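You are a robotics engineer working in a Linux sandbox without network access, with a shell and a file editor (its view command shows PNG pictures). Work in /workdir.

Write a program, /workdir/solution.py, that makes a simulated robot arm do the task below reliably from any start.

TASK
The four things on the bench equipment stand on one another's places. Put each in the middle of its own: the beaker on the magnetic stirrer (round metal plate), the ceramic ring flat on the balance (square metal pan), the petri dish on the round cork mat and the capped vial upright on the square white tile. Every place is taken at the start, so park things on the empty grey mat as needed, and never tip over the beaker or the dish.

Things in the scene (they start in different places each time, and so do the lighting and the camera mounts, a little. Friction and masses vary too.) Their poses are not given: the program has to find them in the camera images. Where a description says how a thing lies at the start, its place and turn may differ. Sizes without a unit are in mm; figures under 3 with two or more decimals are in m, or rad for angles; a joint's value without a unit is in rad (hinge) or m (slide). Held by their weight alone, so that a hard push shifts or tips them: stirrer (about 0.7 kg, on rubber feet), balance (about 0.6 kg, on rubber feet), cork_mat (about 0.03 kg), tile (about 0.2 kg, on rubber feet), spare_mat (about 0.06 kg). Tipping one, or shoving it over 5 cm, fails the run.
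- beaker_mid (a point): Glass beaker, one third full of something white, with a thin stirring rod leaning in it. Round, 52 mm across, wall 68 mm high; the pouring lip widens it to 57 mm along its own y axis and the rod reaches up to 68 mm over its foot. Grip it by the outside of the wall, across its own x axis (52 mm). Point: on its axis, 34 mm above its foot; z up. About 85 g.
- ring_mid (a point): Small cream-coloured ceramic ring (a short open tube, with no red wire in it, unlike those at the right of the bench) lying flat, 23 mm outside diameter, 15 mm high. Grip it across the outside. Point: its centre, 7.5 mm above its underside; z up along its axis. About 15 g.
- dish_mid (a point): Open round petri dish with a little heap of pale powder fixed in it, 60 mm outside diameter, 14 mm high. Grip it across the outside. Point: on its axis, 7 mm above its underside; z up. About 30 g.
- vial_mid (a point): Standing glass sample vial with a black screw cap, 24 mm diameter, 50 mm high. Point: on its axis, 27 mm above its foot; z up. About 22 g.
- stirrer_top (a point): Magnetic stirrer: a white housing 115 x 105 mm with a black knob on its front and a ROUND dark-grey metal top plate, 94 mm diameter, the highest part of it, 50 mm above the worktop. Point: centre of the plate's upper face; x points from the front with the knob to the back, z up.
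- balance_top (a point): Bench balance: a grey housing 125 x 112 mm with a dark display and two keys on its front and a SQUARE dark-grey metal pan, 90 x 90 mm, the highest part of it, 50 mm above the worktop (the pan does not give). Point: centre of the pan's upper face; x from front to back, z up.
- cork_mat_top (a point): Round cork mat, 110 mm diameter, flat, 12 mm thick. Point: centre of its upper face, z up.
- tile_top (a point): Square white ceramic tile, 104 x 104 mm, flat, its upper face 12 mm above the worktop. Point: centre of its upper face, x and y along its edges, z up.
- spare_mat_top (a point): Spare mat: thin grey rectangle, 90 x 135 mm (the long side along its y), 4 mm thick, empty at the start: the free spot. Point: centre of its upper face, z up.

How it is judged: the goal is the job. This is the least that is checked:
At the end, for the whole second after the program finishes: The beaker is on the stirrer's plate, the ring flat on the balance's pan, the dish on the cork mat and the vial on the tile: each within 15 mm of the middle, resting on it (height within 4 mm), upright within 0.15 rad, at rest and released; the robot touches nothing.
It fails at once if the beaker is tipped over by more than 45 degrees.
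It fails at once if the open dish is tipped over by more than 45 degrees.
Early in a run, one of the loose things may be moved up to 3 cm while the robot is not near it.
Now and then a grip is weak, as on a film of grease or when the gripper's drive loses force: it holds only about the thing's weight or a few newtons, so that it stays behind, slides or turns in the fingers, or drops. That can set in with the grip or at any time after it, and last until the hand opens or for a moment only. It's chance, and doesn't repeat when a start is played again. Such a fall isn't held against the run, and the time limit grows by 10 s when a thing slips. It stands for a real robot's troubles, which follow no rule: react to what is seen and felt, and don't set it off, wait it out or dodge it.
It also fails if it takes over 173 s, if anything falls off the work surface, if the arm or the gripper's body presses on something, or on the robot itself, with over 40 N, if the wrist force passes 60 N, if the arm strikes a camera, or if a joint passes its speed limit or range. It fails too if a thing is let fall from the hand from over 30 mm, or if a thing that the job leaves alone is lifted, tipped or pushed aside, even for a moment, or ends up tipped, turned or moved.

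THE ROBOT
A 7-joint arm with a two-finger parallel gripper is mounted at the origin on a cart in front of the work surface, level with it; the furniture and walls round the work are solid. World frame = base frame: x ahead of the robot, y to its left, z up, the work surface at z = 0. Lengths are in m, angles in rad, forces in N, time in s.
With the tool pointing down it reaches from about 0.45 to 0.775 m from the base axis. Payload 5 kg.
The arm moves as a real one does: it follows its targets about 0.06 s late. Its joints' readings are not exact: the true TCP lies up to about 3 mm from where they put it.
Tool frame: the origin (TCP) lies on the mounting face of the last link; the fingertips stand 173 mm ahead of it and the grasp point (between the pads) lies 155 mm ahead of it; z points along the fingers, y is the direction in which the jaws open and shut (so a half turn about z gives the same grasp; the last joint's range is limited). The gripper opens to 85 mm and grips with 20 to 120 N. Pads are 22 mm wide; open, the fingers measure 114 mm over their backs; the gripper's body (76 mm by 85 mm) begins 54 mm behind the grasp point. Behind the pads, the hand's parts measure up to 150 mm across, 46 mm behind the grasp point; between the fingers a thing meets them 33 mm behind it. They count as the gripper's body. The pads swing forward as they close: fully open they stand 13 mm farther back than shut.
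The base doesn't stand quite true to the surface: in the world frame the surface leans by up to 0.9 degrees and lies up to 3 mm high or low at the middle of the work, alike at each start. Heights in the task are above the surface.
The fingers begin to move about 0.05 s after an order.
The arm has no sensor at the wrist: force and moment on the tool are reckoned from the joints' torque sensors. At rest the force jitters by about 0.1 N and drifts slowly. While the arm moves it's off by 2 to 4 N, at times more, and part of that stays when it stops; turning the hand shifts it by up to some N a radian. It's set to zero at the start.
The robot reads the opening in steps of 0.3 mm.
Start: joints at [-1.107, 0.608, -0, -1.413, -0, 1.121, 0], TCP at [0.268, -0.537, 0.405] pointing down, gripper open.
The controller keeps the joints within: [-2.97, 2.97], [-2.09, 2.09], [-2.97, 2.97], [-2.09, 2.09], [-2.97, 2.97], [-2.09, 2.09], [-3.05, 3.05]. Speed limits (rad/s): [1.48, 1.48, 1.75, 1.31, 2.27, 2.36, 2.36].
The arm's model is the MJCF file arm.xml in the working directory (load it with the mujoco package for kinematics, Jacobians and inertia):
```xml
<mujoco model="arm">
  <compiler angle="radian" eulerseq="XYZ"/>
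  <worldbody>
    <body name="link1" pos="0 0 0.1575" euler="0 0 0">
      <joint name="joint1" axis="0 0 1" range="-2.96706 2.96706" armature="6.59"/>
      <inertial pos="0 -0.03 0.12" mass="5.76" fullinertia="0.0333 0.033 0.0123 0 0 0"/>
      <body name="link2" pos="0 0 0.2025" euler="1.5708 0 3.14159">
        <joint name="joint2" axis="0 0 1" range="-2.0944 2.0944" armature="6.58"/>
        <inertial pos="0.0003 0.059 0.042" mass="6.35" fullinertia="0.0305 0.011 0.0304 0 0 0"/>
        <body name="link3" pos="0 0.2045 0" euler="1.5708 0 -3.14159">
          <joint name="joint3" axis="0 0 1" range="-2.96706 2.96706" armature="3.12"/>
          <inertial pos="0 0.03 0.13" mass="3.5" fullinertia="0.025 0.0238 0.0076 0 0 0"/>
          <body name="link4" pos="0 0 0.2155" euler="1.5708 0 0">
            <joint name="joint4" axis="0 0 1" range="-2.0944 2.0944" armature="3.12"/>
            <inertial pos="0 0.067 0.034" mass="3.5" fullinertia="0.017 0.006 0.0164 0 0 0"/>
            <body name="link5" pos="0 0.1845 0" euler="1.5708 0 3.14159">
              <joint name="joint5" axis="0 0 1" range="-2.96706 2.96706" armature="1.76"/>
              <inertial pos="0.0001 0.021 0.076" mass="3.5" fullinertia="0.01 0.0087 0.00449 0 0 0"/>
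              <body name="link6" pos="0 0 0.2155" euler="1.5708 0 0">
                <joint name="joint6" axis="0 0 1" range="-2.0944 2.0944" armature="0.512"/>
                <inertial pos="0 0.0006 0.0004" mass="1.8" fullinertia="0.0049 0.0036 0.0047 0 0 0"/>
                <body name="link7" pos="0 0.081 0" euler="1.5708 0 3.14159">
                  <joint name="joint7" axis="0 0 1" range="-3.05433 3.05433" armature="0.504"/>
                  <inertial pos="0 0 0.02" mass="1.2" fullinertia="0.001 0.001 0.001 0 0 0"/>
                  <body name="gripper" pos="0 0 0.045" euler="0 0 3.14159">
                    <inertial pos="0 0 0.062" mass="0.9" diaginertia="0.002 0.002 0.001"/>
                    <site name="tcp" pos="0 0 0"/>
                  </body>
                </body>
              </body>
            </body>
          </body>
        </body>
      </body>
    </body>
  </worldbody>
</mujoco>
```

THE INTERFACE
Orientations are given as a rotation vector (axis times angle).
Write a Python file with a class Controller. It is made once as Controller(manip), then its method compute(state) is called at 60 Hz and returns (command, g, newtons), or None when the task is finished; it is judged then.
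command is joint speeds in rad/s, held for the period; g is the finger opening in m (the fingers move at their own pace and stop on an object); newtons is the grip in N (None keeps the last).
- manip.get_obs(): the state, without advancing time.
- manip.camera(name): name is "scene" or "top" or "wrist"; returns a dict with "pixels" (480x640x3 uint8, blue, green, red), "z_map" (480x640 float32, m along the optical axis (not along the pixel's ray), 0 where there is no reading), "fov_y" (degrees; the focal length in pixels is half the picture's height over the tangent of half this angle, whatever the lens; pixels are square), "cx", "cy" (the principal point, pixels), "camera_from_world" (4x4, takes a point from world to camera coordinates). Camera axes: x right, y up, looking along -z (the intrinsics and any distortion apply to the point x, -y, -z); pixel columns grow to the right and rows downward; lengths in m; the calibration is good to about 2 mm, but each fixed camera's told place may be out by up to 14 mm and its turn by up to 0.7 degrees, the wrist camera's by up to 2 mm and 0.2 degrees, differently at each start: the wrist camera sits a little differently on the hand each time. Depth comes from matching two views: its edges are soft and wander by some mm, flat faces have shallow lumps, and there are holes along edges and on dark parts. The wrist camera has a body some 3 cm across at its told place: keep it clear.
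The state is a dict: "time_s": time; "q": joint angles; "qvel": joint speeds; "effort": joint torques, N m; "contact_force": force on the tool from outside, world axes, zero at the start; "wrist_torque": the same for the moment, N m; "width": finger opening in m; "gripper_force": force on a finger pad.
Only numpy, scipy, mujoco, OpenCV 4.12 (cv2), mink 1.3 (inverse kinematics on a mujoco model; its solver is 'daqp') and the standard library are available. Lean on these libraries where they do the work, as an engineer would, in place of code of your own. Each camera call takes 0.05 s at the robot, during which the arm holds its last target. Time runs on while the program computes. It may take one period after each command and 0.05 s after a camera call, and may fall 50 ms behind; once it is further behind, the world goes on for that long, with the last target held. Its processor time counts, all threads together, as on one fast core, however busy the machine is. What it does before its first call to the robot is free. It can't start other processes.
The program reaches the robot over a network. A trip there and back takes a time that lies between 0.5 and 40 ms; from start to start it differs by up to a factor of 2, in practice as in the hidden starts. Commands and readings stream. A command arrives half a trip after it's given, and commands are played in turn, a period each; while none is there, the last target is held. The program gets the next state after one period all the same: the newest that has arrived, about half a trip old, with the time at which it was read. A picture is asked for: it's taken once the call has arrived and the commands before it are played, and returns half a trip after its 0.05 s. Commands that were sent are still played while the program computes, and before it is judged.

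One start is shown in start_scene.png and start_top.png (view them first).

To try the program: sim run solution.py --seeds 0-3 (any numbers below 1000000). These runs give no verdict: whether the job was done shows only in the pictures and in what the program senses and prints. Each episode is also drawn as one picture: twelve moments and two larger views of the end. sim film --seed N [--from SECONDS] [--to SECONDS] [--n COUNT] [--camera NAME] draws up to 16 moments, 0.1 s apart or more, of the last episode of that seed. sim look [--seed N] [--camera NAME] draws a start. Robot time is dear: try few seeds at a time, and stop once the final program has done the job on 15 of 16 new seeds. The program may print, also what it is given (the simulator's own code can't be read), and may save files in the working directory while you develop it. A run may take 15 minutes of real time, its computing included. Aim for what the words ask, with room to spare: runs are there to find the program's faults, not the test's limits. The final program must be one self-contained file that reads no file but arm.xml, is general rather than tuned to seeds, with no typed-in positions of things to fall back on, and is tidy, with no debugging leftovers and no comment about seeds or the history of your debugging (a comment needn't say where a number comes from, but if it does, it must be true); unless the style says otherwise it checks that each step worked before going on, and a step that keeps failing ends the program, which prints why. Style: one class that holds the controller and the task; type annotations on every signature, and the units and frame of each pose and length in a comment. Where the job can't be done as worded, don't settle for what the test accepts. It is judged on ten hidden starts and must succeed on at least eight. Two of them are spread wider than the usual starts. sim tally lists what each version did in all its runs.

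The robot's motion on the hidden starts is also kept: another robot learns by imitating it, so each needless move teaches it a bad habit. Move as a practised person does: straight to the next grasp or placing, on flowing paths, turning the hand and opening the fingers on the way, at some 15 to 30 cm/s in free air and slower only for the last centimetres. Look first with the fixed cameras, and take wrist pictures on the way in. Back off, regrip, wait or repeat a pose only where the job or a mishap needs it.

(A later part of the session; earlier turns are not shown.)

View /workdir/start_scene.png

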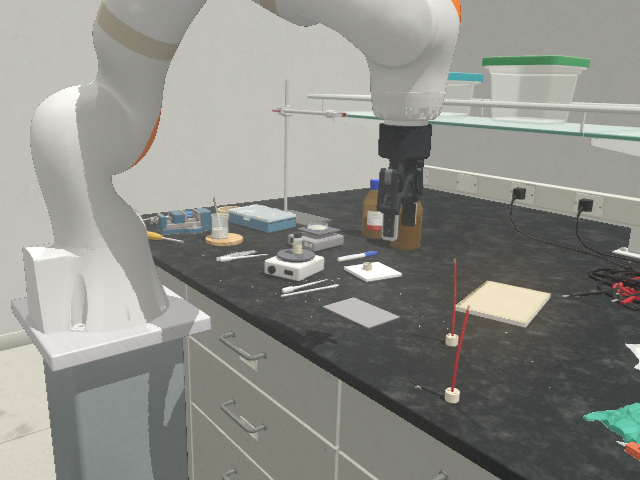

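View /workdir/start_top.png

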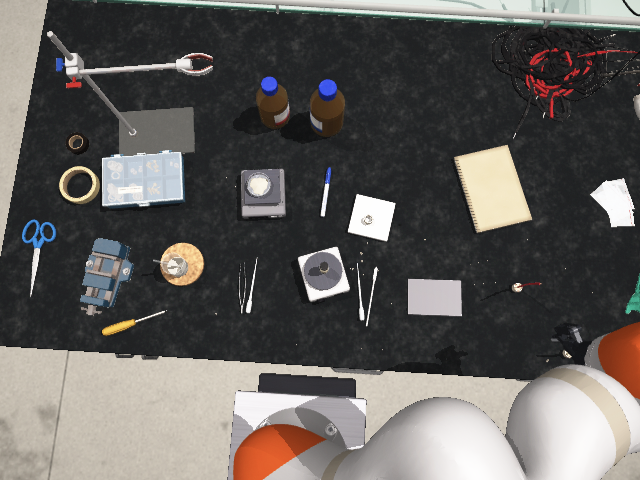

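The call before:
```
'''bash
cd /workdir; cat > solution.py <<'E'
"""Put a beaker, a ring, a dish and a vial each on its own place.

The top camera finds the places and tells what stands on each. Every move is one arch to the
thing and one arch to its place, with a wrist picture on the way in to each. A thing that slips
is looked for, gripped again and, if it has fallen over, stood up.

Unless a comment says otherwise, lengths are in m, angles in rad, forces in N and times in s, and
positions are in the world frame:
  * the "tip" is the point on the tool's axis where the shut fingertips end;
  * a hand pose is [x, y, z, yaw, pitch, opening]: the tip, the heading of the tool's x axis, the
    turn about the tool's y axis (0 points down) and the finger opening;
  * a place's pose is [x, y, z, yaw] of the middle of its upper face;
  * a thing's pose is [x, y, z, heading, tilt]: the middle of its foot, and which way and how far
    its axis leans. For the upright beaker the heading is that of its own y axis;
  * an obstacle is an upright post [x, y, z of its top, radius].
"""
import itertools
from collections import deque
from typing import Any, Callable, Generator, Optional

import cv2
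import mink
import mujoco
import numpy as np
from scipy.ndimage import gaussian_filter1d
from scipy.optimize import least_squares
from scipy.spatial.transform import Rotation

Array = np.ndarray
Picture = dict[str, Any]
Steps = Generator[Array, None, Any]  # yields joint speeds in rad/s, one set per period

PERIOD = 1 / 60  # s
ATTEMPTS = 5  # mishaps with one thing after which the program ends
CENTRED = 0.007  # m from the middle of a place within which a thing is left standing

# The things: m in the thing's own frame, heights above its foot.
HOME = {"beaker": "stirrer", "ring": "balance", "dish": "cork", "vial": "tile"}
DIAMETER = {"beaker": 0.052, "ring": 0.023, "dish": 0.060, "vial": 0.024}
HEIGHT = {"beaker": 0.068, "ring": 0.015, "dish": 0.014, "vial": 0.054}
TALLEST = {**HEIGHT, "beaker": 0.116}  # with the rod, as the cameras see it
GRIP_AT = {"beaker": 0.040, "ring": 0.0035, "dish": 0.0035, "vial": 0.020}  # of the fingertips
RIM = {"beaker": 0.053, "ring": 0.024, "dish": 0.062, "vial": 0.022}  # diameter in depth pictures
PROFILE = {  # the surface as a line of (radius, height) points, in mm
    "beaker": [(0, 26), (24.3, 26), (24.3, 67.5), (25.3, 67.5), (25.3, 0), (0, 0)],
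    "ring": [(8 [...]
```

```text
0 True 0.27 ['cork', 'tile', 'stirrer', 'balance'] 277 -73.0 [[0.3, -0.65, 0.14], [0.3, -0.65, 0.15], [0.43, -0.52, 0.16], [0.43, -0.52, 0.16], [0.44, -0.51, 0.13], [0.45, -0.5, 0.12]]
1 True 0.17 ['cork', 'tile', 'balance', 'stirrer'] 268 -67.0 [[0.3, -0.65, 0.14], [0.3, -0.65, 0.15], [0.43, -0.52, 0.16], [0.43, -0.52, 0.16], [0.44, -0.51, 0.14], [0.45, -0.5, 0.12]]
2 True 0.17 ['cork', 'tile', 'balance', 'stirrer'] 321 -20.0 [[0.3, -0.46, 0.12], [0.31, -0.45, 0.1], [0.43, -0.52, 0.16], [0.43, -0.52, 0.16], [0.44, -0.51, 0.14], [0.45, -0.5, 0.12]]
3 True 0.18 ['tile', 'cork', 'balance', 'stirrer'] 260 -16.0 [[0.3, -0.65, 0.15], [0.3, -0.65, 0.14], [0.43, -0.52, 0.16], [0.43, -0.52, 0.16], [0.45, -0.51, 0.13], [0.45, -0.51, 0.1], [0.45, -0.51, 0.12]]
4 True 0.17 ['tile', 'cork', 'balance', 'stirrer'] 295 154.0 [[0.3, -0.65, 0.15], [0.3, -0.65, 0.15], [0.43, -0.52, 0.16], [0.43, -0.52, 0.16], [0.44, -0.51, 0.14], [0.45, -0.51, 0.11], [0.45, -0.5, 0.13]]
5 True 0.18 ['cork', 'tile', 'stirrer', 'balance'] 295 6.0 [[0.43, -0.52, 0.16], [0.43, -0.52, 0.16], [0.45, -0.51, 0.12], [0.45, -0.51, 0.11]]
6 True 0.18 ['tile', 'cork', 'balance', 'stirrer'] 293 58.0 [[0.3, -0.66, 0.1], [0.43, -0.52, 0.16], [0.43, -0.52, 0.16], [0.44, -0.51, 0.13], [0.45, -0.51, 0.11], [0.46, -0.51, 0.11]]
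7 True 0.17 ['tile', 'cork', 'balance', 'stirrer'] 286 -15.0 [[0.3, -0.65, 0.15], [0.3, -0.65, 0.15], [0.3, -0.45, 0.12], [0.43, -0.52, 0.16], [0.43, -0.52, 0.16], [0.44, -0.51, 0.14], [0.45, -0.51, 0.13]]
8 True 0.18 ['cork', 'tile', 'stirrer', 'balance'] 264 56.0 [[0.3, -0.65, 0.15], [0.3, -0.65, 0.15], [0.43, -0.52, 0.16], [0.43, -0.52, 0.16], [0.45, -0.51, 0.1], [0.46, -0.5, 0.11]]
9 True 0.17 ['tile', 'cork', 'stirrer', 'balance'] 265 60.0 [[0.3, -0.65, 0.15], [0.3, -0.65, 0.14], [0.43, -0.52, 0.16], [0.43, -0.52, 0.16], [0.45, -0.51, 0.14], [0.46, -0.5, 0.11]]
10 True 0.18 ['tile', 'cork', 'balance', 'stirrer'] 277 -51.0 [[0.3, -0.65, 0.14], [0.3, -0.65, 0.15], [0.3, -0.44, 0.11], [0.43, -0.52, 0.16], [0.43, -0.52, 0.16], [0.44, -0.51, 0.14], [0.45, -0.51, 0.13]]
11 True 0.17 ['tile', 'cork', 'balance', 'stirrer'] 253 1.0 [[0.29, -0.65, 0.1], [0.3, -0.65, 0.14], [0.3, -0.65, 0.15], [0.43, -0.52, 0.16], [0.43, -0.52, 0.16], [0.45, -0.51, 0.12], [0.45, -0.51, 0.12]]
  2.64 s    DBG balance 1.44 [-9.   0.   0.4]
  2.64 s    DBG vial template 0.0 0.78
  2.64 s    DBG vial fit 0.92 [-0.1 -2.6  3.7] tilt 0.01
locate True [0.452 0.024 0.054 0.    0.   ] 0
                              cpu 0.02 0.029
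  5.03 s    DBG spare 1.47 [ 0.   1.5 -0.1]
  5.03 s    DBG grip vial 0.96 [-0.2  2.4 -0.2] 0.00
                              cpu 0.005 0.018
  6.00 s    DBG spare 1.25 [ 0.  0. -0.]
  6.00 s    DBG vial template 0.0 0.75
  6.00 s    DBG vial fit 0.93 [-2.3 -1.2  0.9] tilt 0.02
after True True
                              cpu 0.004 0.022
  7.37 s    DBG tile 1.54 [-3.   0.   0.3]
  7.37 s    DBG ring template 0.0 0.81
  7.37 s    DBG ring fit 0.91 [-2.2  0.1  1.1] tilt 0.05
locate True [ 0.617 -0.083  0.013  0.     0.   ] 0
                              cpu 0.004 0.024
  9.43 s    DBG balance 1.24 [0.  0.  0.2]
  9.43 s    DBG grip ring 0.85 [ 0.  -0.4  0. ] 0.06
                              cpu 0.004 0.015
 10.28 s    DBG balance 1.01 [0.  0.  0.2]
 10.28 s    DBG ring template 0.0 0.77
 10.28 s    DBG ring fit 0.92 [-2.6  0.1  1.4] tilt 0.00
after True True
                              cpu 0.004 0.02
 11.78 s    DBG spare 1.75 [0. 0. 0.]
 11.78 s    DBG vial template 0.0 0.81
 11.78 s    DBG vial fit 0.94 [0.9 0.5 0.1] tilt 0.03
locate True [ 0.539 -0.294  0.004  0.464  0.   ] 0
                              cpu 0.004 0.024
 14.07 s    DBG tile 1.22 [-1.5  0.  -0.2]
 14.07 s    DBG grip vial 0.97 [-1.3  2.1  0.1] 0.01
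                              cpu 0.004 0.017
 14.91 s    DBG tile 1.30 [1.5 0.  0.3]
 14.91 s    DBG vial template 0.0 0.77
 14.91 s    DBG vial fit 0.93 [-2.6 -0.4  0.9] tilt 0.01
after True True
                              cpu 0.004 0.022
 16.35 s    DBG stirrer 1.49 [-3.   3.   0.7]
 16.35 s    DBG dish template 0.0 0.72
 16.35 s    DBG dish fit 0.93 [-0.2  0.3  3.6] tilt 0.02
locate True [0.664 0.136 0.053 0.    0.   ] 0
                              cpu 0.004 0.018
 19.08 s    DBG spare 1.25 [ 0.  -1.5  0.1]
 19.08 s    DBG grip dish 0.94 [-1.1  2.4  0.2] 0.01
                              cpu 0.004 0.021
 20.05 s    DBG spare 0.81 [ 0.   1.5 -0.1]
 20.05 s    DBG dish template 0.0 0.67
 20.05 s    DBG dish fit 0.93 [-2.5 -0.2  0.8] tilt 0.02
after True True
                              cpu 0.004 0.024
 22.77 s    DBG cork 1.37 [-4.5 -3.  -0.2]
 22.77 s    DBG beaker template 0.0 0.64
 22.77 s    DBG beaker fit 0.77 [-3.5 -6.4  5.9] tilt 0.01
locate True [ 0.437  0.302  0.018 -1.457  0.   ] 0
                              cpu 0.004 0.014
 25.14 s    DBG stirrer 1.28 [ 0.   0.  -0.1]
 25.14 s    DBG grip beaker 0.88 [-1.6  3.  -0.4] 0.02
                              cpu 0.004 0.01
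 26.14 s    DBG stirrer 1.03 [ 0.   1.5 -0.2]
 26.14 s    DBG beaker template 0.0 0.67
 26.14 s    DBG beaker fit 0.84 [-2.6  1.4  0.9] tilt 0.02
after True True
                              cpu 0.004 0.016
 28.31 s    DBG spare 1.63 [ 0.  -1.5  0.2]
 28.31 s    DBG dish template 0.0 0.51
 28.31 s    DBG dish fit 0.91 [ 0.1 -0.9  0.8] tilt 0.01
locate True [ 0.538 -0.295  0.005  0.464  0.   ] 0
                              cpu 0.004 0.022
 32.61 s    DBG cork 0.96 [0.  1.5 0.3]
 32.61 s    DBG grip dish 0.95 [-0.7  1.7  0. ] 0.03
                              cpu 0.004 0.01
 33.43 s    DBG cork 1.02 [ 0.  -1.5  0.4]
 33.43 s    DBG dish template 0.0 0.67
 33.43 s    DBG dish fit 0.91 [-2.3  1.3  1.1] tilt 0.01
after True True
                              cpu 0.004 0.016
```

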